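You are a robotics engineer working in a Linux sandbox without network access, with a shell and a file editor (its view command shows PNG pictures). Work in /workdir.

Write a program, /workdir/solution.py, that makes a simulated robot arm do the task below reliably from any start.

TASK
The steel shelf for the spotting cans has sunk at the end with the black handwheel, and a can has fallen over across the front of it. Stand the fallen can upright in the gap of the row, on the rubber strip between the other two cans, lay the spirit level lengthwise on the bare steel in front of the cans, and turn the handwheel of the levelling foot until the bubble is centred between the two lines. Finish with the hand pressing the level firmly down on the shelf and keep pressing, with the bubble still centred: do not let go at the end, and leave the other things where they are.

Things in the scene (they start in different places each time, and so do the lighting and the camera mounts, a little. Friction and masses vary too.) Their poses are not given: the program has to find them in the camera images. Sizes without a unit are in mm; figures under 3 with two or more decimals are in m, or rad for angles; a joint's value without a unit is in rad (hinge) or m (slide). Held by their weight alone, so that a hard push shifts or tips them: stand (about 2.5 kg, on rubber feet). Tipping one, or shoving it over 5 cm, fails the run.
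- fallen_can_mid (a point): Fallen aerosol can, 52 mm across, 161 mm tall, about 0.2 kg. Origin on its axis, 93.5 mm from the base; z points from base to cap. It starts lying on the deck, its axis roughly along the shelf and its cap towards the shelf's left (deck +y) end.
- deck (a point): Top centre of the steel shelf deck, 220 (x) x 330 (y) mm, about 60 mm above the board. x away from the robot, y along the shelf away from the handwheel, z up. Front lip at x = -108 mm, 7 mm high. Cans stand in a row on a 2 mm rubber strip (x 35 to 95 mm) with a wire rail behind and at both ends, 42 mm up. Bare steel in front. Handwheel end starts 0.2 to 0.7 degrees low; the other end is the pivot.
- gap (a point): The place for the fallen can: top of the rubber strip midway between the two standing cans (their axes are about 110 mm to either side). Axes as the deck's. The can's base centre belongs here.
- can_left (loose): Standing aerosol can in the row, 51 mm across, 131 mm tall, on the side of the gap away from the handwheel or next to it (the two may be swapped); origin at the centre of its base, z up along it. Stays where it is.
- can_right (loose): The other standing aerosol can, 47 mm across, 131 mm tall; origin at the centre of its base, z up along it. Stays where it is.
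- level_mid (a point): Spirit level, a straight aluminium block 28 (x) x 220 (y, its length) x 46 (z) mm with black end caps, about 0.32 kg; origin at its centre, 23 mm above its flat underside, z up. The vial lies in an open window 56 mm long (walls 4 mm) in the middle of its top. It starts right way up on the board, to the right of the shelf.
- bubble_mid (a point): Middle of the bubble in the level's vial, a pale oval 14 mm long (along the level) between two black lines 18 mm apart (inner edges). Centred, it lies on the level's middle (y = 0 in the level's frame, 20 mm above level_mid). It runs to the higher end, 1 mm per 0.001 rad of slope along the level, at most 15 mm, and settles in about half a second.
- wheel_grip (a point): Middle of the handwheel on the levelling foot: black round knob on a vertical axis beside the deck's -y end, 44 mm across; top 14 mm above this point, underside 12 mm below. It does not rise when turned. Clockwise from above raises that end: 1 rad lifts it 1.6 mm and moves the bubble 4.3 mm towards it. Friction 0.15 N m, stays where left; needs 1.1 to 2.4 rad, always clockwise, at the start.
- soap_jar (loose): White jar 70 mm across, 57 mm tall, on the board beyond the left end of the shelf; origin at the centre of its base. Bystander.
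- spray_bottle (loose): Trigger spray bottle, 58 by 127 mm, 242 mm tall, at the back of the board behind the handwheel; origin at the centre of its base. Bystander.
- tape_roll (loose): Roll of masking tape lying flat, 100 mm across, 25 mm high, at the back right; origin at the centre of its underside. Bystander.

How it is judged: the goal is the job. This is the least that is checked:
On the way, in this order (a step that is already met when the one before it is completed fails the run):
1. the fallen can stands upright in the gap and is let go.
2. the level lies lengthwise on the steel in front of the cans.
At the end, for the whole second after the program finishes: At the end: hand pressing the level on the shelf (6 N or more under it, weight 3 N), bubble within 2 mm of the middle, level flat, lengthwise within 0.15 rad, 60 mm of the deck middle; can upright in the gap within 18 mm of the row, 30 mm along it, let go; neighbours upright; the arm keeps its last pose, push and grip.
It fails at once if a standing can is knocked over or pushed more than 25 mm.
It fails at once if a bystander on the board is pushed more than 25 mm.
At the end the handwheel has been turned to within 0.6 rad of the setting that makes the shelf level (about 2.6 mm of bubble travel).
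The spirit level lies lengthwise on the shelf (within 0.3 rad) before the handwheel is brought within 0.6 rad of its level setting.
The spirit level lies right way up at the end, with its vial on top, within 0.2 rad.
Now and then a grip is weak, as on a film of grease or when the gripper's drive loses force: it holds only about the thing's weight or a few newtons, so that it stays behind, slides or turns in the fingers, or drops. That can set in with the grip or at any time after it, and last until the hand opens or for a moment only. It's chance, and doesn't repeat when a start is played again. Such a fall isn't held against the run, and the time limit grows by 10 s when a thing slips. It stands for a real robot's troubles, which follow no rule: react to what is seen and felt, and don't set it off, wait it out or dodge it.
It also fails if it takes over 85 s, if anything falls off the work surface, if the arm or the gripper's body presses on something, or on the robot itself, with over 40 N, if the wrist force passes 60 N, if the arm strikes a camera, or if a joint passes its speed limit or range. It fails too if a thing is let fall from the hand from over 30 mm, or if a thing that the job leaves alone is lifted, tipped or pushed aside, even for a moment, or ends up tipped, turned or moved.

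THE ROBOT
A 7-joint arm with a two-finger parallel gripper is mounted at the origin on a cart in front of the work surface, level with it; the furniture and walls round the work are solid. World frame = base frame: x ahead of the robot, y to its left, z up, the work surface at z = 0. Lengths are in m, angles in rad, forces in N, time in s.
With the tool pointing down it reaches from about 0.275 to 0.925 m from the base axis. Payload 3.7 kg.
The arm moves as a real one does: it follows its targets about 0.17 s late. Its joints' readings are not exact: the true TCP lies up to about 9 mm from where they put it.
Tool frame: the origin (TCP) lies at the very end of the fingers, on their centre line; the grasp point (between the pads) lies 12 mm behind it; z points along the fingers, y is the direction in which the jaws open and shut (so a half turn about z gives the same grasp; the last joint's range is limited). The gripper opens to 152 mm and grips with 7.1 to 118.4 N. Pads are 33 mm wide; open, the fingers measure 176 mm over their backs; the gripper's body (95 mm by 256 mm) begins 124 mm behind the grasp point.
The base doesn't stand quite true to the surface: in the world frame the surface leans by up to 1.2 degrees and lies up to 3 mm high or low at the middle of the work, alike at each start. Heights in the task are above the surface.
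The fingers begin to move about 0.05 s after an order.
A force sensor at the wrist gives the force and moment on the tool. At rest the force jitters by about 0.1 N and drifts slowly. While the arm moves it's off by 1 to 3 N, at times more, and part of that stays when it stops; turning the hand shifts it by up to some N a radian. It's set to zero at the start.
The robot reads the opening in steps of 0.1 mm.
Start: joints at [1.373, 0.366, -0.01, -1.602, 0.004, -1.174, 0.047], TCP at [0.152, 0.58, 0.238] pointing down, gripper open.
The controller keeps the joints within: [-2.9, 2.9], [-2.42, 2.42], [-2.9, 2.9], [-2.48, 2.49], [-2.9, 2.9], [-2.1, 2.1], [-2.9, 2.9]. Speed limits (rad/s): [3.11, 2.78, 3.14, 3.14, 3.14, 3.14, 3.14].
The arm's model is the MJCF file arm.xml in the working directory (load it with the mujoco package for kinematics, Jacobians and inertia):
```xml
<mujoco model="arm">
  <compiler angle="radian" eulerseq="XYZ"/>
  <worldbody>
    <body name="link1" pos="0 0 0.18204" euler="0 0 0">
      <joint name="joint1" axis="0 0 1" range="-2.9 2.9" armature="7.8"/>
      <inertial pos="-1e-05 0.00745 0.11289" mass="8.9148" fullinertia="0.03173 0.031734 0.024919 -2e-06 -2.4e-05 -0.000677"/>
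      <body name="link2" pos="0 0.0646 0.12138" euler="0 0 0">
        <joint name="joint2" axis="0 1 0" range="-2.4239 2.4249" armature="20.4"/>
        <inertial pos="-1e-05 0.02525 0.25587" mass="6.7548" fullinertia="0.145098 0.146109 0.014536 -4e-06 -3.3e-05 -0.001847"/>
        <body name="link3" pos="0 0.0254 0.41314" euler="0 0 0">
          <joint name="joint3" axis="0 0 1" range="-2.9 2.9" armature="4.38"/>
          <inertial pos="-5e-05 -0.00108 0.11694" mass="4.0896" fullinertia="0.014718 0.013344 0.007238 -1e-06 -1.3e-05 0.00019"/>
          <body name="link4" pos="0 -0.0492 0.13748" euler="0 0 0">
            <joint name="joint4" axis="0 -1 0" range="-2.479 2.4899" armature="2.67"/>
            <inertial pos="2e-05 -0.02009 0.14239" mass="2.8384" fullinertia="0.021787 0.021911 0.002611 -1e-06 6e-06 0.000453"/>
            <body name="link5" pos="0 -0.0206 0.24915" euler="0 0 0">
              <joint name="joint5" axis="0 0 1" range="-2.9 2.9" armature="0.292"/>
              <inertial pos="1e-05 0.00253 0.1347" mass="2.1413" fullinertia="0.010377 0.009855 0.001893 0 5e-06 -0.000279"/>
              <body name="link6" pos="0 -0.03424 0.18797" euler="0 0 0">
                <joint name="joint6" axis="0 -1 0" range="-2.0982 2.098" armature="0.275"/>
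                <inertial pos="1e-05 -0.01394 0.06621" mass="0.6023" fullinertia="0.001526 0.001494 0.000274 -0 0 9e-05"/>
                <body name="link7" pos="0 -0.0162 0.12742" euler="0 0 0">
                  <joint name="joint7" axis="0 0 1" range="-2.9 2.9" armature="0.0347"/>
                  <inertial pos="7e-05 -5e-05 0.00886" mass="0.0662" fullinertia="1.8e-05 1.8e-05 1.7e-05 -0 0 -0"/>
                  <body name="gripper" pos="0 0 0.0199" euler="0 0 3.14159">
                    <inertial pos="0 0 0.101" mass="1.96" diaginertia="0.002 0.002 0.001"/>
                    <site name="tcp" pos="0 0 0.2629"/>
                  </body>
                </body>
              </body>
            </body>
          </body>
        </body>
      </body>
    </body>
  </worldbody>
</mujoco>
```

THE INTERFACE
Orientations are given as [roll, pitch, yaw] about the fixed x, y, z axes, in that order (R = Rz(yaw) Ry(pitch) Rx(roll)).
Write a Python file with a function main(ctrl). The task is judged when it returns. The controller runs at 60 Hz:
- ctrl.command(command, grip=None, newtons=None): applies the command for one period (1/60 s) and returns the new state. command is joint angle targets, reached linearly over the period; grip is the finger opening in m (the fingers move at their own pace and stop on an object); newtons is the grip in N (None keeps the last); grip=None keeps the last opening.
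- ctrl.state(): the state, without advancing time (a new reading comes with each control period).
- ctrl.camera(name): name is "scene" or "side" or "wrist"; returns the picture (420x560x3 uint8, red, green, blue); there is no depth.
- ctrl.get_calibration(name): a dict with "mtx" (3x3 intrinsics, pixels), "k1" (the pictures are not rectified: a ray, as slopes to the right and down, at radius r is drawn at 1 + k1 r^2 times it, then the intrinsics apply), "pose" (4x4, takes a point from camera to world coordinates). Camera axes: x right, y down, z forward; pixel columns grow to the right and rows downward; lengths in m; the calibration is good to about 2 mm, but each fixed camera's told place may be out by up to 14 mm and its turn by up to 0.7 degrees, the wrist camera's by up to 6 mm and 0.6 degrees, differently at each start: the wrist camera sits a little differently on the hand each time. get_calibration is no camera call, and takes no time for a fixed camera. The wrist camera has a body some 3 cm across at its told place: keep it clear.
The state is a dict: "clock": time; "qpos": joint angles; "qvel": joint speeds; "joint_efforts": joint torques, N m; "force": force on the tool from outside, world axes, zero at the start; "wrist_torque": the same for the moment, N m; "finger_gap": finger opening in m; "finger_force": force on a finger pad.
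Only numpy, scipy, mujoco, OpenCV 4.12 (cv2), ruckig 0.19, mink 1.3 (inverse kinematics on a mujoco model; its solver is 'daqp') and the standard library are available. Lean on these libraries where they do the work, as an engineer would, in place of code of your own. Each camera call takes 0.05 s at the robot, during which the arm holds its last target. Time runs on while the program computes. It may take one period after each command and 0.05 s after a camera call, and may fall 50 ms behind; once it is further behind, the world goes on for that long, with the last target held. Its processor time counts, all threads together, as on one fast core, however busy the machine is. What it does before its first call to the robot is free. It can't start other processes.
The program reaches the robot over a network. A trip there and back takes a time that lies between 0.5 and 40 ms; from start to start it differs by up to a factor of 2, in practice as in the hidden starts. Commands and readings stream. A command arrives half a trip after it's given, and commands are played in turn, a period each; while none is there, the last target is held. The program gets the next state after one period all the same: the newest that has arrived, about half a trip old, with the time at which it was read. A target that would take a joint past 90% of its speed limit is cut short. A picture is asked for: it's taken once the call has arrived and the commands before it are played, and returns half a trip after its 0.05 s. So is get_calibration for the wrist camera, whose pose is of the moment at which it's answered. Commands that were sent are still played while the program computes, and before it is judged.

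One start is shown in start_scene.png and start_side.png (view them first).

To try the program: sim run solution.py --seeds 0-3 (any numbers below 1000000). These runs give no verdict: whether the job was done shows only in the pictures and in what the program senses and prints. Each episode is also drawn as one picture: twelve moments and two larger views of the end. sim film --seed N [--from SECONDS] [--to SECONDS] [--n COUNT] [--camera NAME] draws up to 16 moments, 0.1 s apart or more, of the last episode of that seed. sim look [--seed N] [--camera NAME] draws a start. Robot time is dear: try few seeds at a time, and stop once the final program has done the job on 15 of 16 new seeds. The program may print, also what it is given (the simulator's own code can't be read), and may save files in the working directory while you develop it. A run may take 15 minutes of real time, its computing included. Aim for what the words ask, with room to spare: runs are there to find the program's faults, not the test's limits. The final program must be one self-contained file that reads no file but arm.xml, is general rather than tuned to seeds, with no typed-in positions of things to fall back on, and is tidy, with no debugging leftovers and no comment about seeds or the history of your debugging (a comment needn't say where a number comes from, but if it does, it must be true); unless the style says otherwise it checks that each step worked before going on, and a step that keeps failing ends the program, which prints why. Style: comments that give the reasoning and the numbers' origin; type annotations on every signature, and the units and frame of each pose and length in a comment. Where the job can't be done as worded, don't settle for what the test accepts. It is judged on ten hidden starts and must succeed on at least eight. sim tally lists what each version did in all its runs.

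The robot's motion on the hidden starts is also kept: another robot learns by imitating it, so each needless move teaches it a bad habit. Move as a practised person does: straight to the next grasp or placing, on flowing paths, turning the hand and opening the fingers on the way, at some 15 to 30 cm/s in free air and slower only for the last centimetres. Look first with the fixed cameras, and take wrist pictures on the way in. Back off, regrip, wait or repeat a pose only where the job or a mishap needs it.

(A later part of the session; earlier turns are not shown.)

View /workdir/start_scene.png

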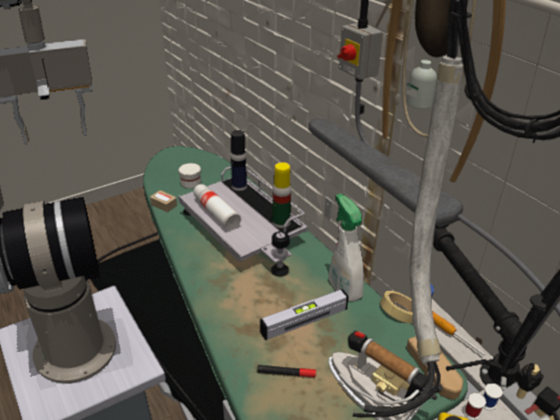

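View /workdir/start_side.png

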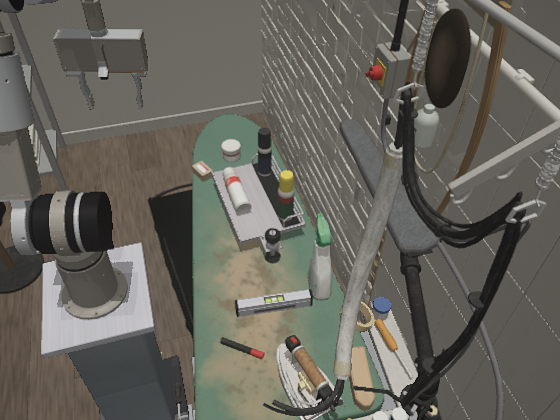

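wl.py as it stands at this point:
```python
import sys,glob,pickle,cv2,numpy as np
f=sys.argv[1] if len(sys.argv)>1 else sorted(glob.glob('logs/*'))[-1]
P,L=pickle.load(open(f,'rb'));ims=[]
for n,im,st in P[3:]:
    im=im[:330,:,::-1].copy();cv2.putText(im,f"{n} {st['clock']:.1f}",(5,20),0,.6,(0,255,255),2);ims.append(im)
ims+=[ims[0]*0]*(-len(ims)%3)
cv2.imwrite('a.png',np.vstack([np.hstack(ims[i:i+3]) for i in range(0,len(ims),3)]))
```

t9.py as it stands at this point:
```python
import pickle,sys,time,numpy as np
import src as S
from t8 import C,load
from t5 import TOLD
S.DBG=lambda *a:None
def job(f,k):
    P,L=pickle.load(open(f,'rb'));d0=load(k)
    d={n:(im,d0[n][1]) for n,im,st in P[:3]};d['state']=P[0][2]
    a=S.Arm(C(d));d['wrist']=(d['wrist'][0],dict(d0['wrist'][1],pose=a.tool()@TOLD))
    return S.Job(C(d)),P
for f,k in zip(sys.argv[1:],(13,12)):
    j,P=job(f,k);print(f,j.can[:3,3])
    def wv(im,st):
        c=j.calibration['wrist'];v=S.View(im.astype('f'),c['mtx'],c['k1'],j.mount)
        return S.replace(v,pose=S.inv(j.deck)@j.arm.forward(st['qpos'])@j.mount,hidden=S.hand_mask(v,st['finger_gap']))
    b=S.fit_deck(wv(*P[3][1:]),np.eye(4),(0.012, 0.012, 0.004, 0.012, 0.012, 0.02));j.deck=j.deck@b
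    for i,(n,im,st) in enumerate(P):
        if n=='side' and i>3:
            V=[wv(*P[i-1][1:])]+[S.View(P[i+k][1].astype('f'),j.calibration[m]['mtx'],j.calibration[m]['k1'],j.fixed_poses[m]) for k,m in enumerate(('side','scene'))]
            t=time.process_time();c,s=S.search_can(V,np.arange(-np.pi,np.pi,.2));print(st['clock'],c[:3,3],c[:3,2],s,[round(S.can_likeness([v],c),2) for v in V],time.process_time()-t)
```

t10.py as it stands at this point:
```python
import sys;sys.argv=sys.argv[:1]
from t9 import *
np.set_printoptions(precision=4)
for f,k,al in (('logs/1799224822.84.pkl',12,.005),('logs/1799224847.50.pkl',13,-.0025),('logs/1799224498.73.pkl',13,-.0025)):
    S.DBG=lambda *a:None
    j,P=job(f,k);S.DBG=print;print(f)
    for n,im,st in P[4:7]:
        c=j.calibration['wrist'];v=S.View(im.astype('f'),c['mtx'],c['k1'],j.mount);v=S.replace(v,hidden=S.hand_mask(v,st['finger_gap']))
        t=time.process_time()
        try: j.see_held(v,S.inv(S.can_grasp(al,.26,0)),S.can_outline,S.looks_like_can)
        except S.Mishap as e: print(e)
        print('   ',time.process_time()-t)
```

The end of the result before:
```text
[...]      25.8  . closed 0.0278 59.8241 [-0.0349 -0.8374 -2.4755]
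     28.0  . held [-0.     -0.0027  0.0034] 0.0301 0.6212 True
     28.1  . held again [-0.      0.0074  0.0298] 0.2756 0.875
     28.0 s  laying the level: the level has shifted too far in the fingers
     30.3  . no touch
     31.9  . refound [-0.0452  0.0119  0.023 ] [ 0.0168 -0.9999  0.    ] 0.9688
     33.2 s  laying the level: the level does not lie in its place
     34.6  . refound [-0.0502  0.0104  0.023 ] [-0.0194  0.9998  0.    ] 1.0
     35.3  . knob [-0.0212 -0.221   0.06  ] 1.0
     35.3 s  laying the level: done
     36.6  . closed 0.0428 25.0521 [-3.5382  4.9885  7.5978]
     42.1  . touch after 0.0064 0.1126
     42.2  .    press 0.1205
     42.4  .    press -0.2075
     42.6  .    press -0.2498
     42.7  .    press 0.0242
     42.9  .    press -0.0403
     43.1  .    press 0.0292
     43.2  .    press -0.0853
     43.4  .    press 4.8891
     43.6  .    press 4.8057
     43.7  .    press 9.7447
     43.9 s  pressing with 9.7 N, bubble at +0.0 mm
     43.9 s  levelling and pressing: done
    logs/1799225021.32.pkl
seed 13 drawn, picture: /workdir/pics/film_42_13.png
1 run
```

```bash
cd /workdir && python wl.py logs/1799225030.31.pkl; python -c "
import cv2;a=cv2.imread('a.png');cv2.imwrite('b.png',a[:1320])"; python wl.py logs/1799225021.32.pkl;  python -c "
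import cv2;a=cv2.imread('a.png');cv2.imwrite('a.png',cv2.resize(a,None,fx=.7,fy=.7,interpolation=cv2.INTER_AREA))"
```

View /workdir/b.png

View /workdir/a.png

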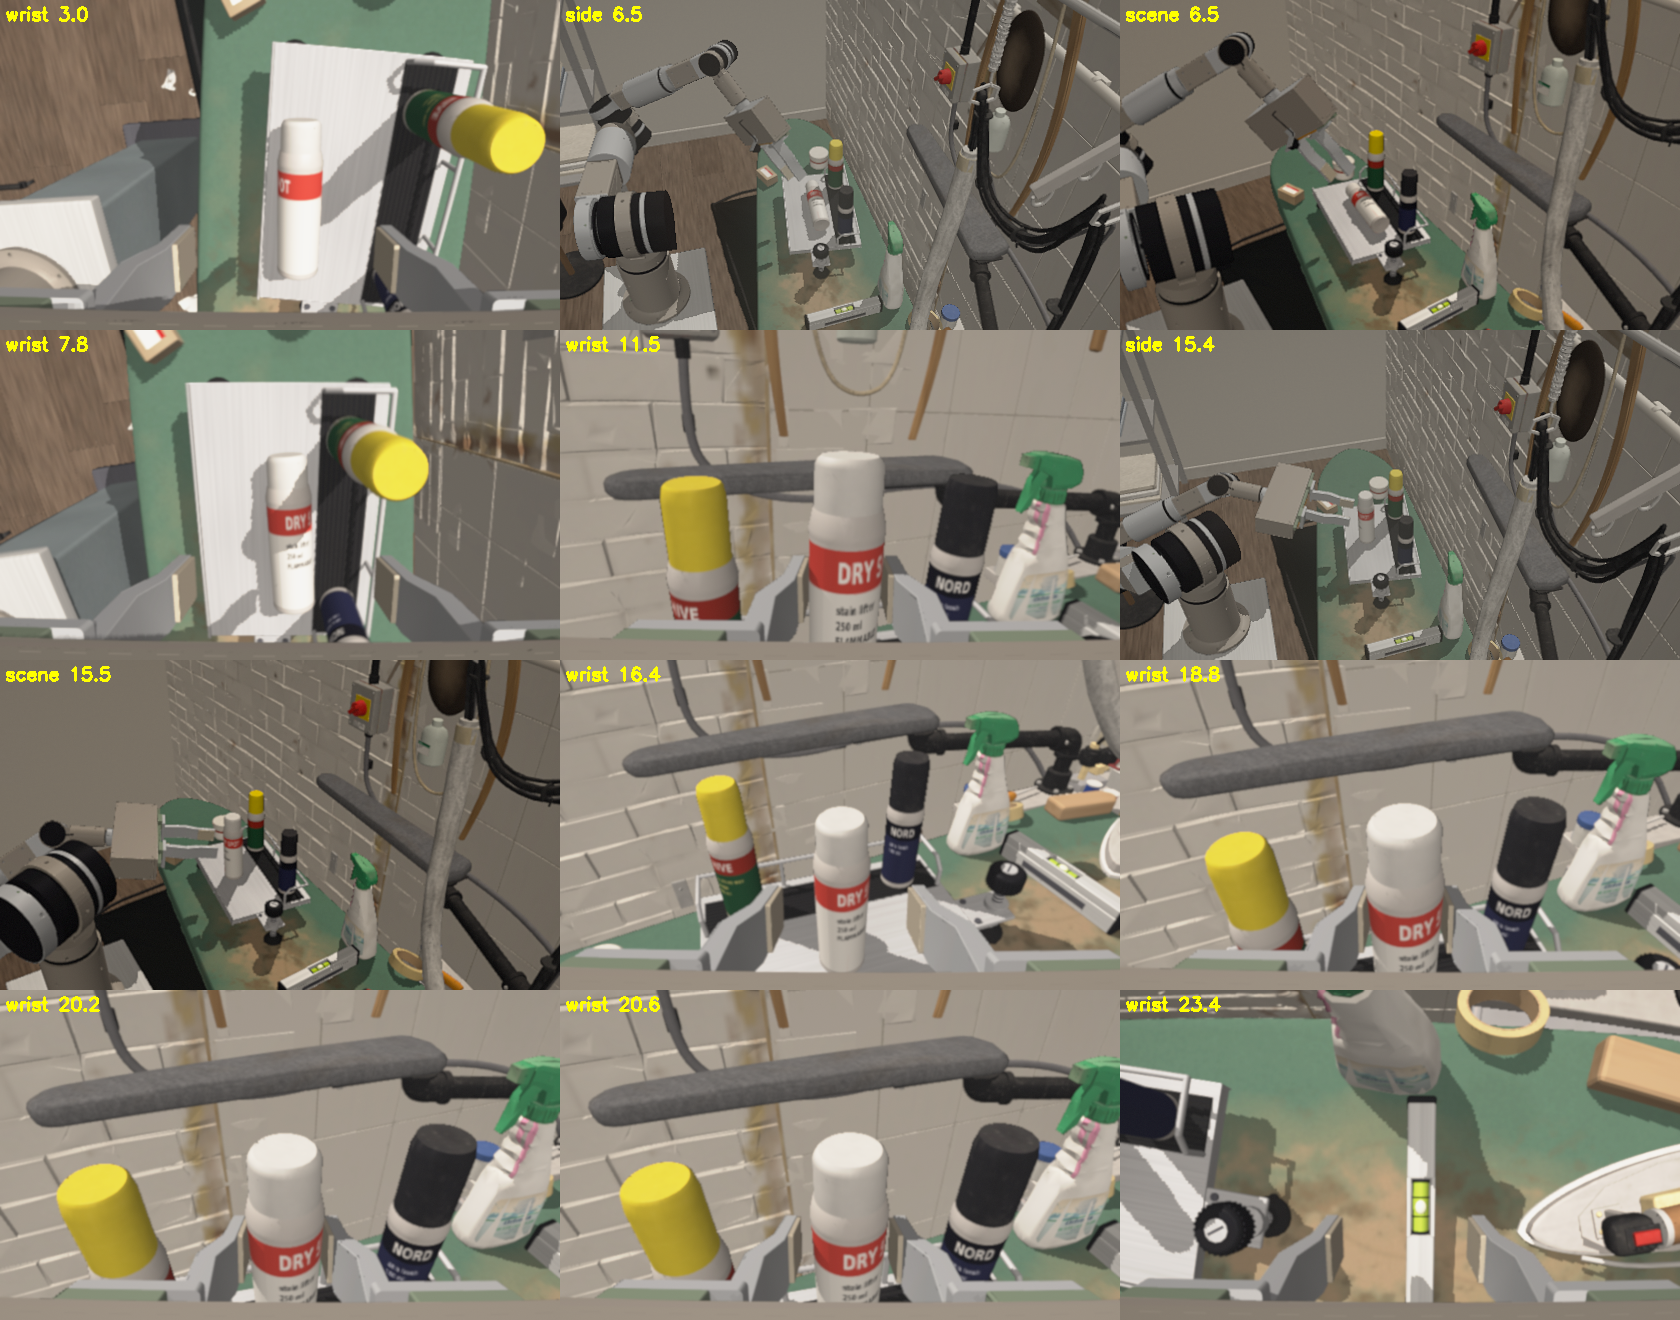

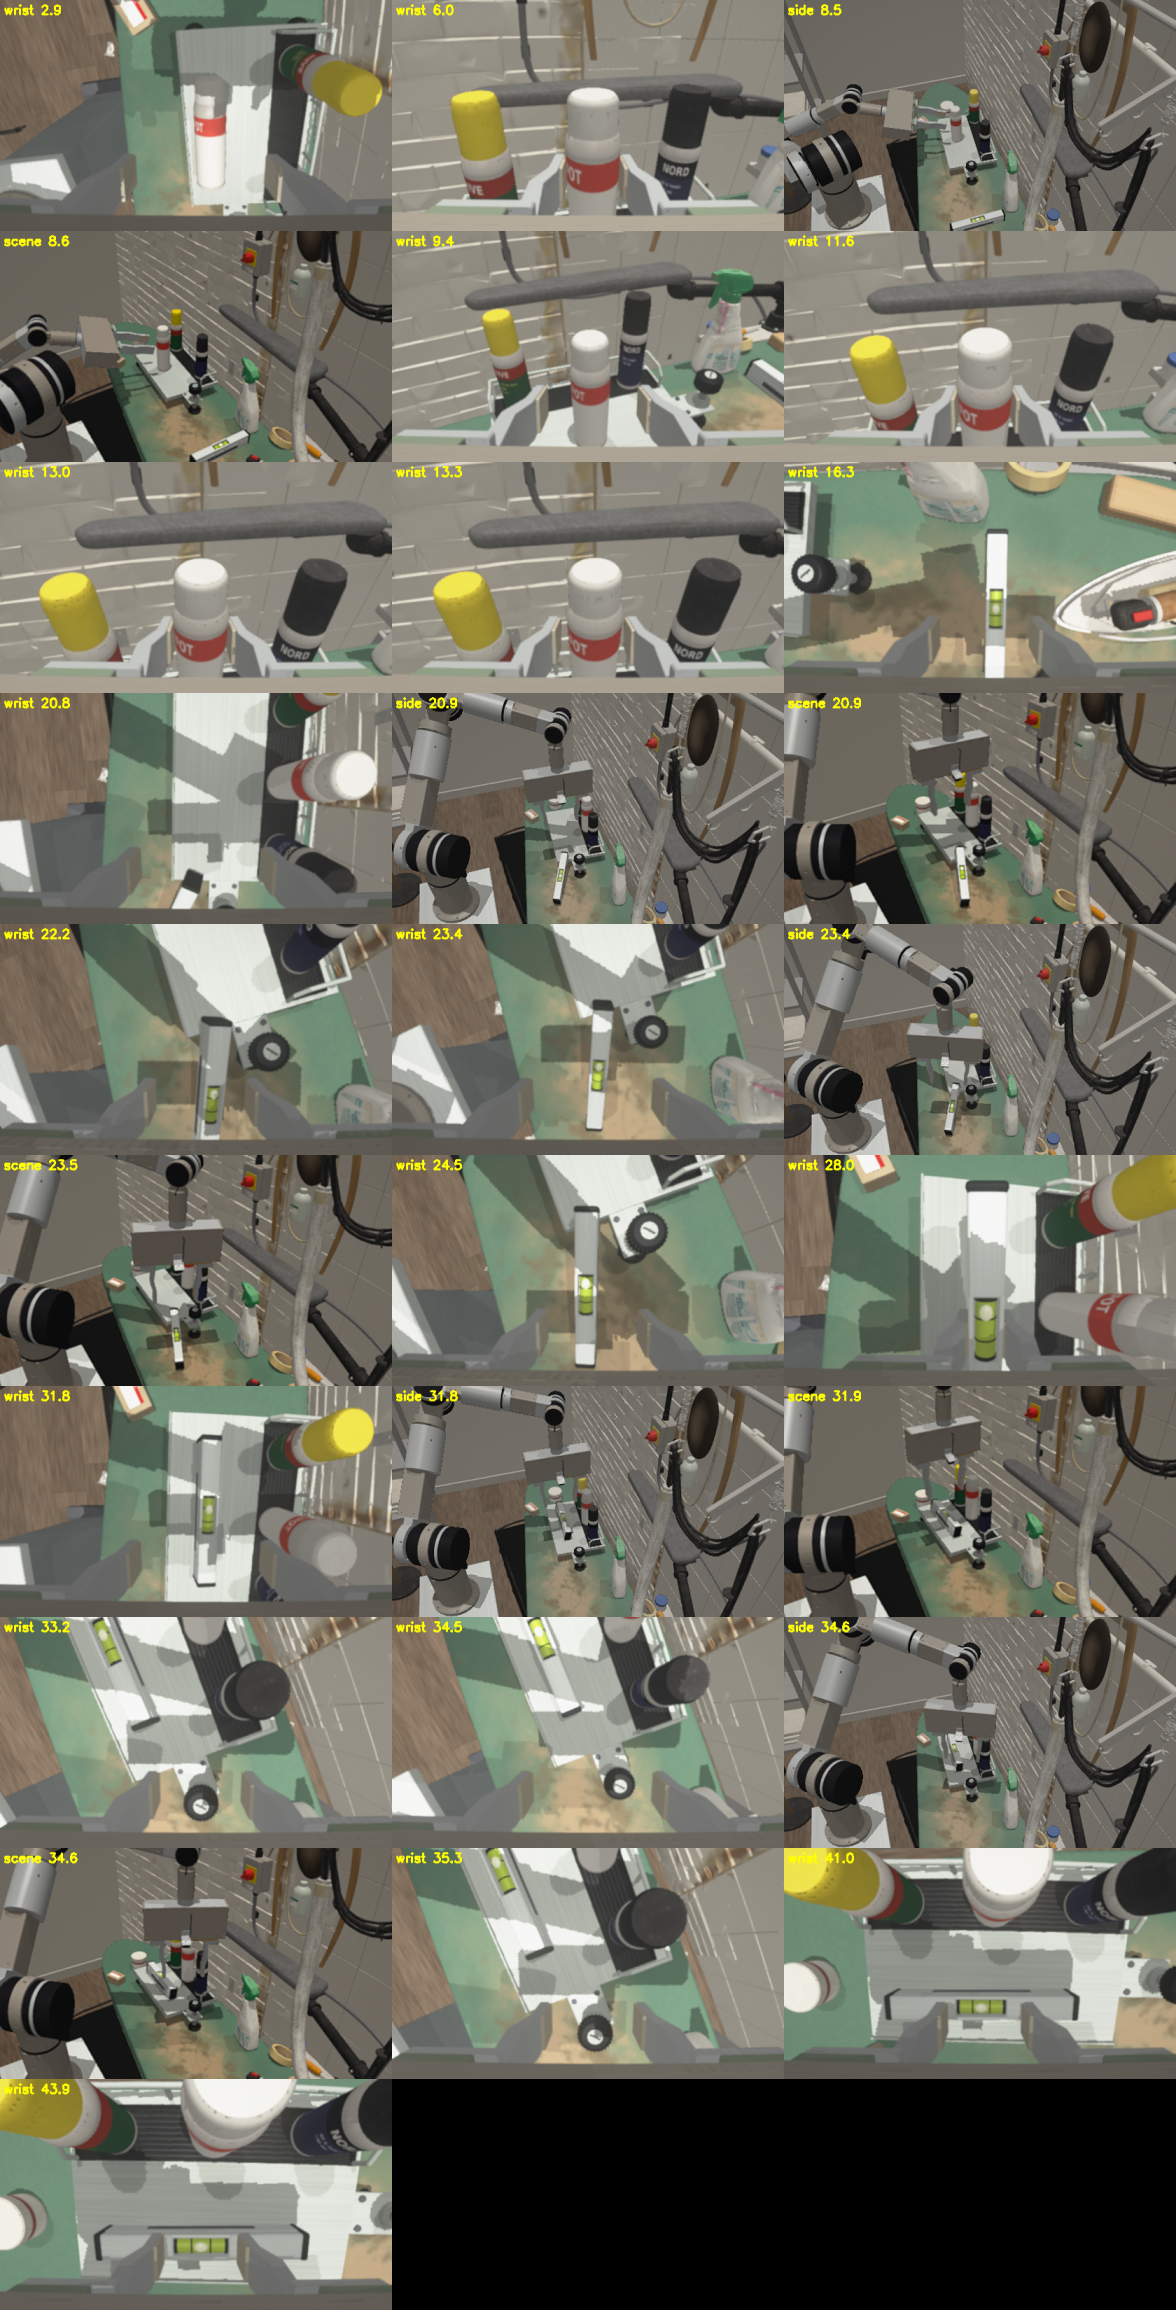

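```bash
cd /workdir && cat > t11.py <<'E'
import sys;sys.argv=sys.argv[:1]
from t9 import *
import cv2
np.set_printoptions(precision=4)
S.DBG=lambda *a:None
ims=[]
for f,k,al,ln,idx in (('1799224822.84',12,.005,.26,(4,5)),('1799224847.50',13,-.0025,.26,(5,)),('1799224498.73',13,-.0025,.26,(4,5)),('1799225021.32',13,-.0025,.26,(4,)),('1799225030.31',11,.005,.17,(7,)),('1799225001.92',12,.005,.26,(7,8))):
    j,P=job(f'logs/{f}.pkl',k)
    for i in idx:
        n,im,st=P[i]
        c=j.calibration['wrist'];v=S.View(im.astype('f'),c['mtx'],c['k1'],j.mount);v=S.replace(v,hidden=S.hand_mask(v,st['finger_gap']))
        held=S.inv(S.can_grasp(al,ln,0));t=time.process_time()
        G=[held]+[S.pose(rotvec=turn*S.Y)@S.pose((x,0,0))@held for turn in (-.6,-.3,0,.3,.6) for x in np.arange(-.036,.037,.012)]
        G=[g for g in G if S.looks_like_can(v,g)]
        F=[S.fit_outline([v],S.can_outline,S.in_jaws(g),(.006,.008,.12)) for g in G]
        F=sorted([(s*S.looks_like_can(v,T),T) for T,s in F],key=lambda a:-a[0])
        print(f,st['clock'],len(G),round(time.process_time()-t,2),[(round(s,2),((S.inv(held)@T)[[0,2],3]*1e3).round().tolist(),round(S.tilt(S.inv(held)@T),2)) for s,T in F[:3]])
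        o=cv2.resize(im[60:330,150:410,::-1],None,fx=2,fy=2,interpolation=cv2.INTER_CUBIC).copy()
        if F:
          T=F[0][1]
          for p in v.project(S.apply(T,S.can_outline(S.apply(S.inv(T),v.pose[:3,3]))[:,:3])): cv2.circle(o,tuple(((p-(150,60))*2+.5).astype(int).tolist()),1,(255,0,0),-1)
        ims.append(o)
cv2.imwrite('a.png',np.vstack([np.hstack(ims[i:i+3]) for i in (0,3,6)]))
E
python t11.py
```

View /workdir/a.png

```text
1799224822.84 6.05 14 0.1 [(0.76, [-11.0, -16.0], 0.39), (0.76, [-6.0, -10.0], 0.15), (0.75, [-4.0, -16.0], 0.28)]
1799224822.84 7.9917 9 0.08 [(0.62, [-1.0, -10.0], 0.31), (0.56, [-21.0, -14.0], 0.3), (0.55, [5.0, -5.0], 0.06)]
1799224847.50 8.0333 15 0.12 [(0.83, [-15.0, 6.0], 0.05), (0.83, [-15.0, 6.0], 0.05), (0.83, [-14.0, 6.0], 0.06)]
1799224498.73 5.9167 12 0.11 [(0.96, [1.0, -10.0], 0.01), (0.96, [1.0, -11.0], 0.03), (0.94, [2.0, -10.0], 0.0)]
1799224498.73 6.9167 6 0.06 [(0.67, [-14.0, -21.0], 0.19), (0.66, [-6.0, -16.0], 0.37), (0.66, [-14.0, -21.0], 0.2)]
1799225021.32 5.9833 15 0.12 [(0.95, [-0.0, -18.0], 0.01), (0.93, [-1.0, -17.0], 0.01), (0.8, [-6.0, -17.0], 0.11)]
1799225030.31 11.4667 15 0.12 [(0.88, [4.0, -7.0], 0.11), (0.84, [5.0, -7.0], 0.11), (0.81, [3.0, -3.0], 0.01)]
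1799225001.92 11.5167 15 0.12 [(1.0, [-1.0, 0.0], 0.02), (1.0, [-1.0, 0.0], 0.02), (0.98, [-1.0, 0.0], 0.02)]
1799225001.92 12.9583 15 0.12 [(1.0, [-2.0, 0.0], 0.02), (1.0, [-1.0, 0.0], 0.03), (1.0, [1.0, -0.0], 0.04)]
```

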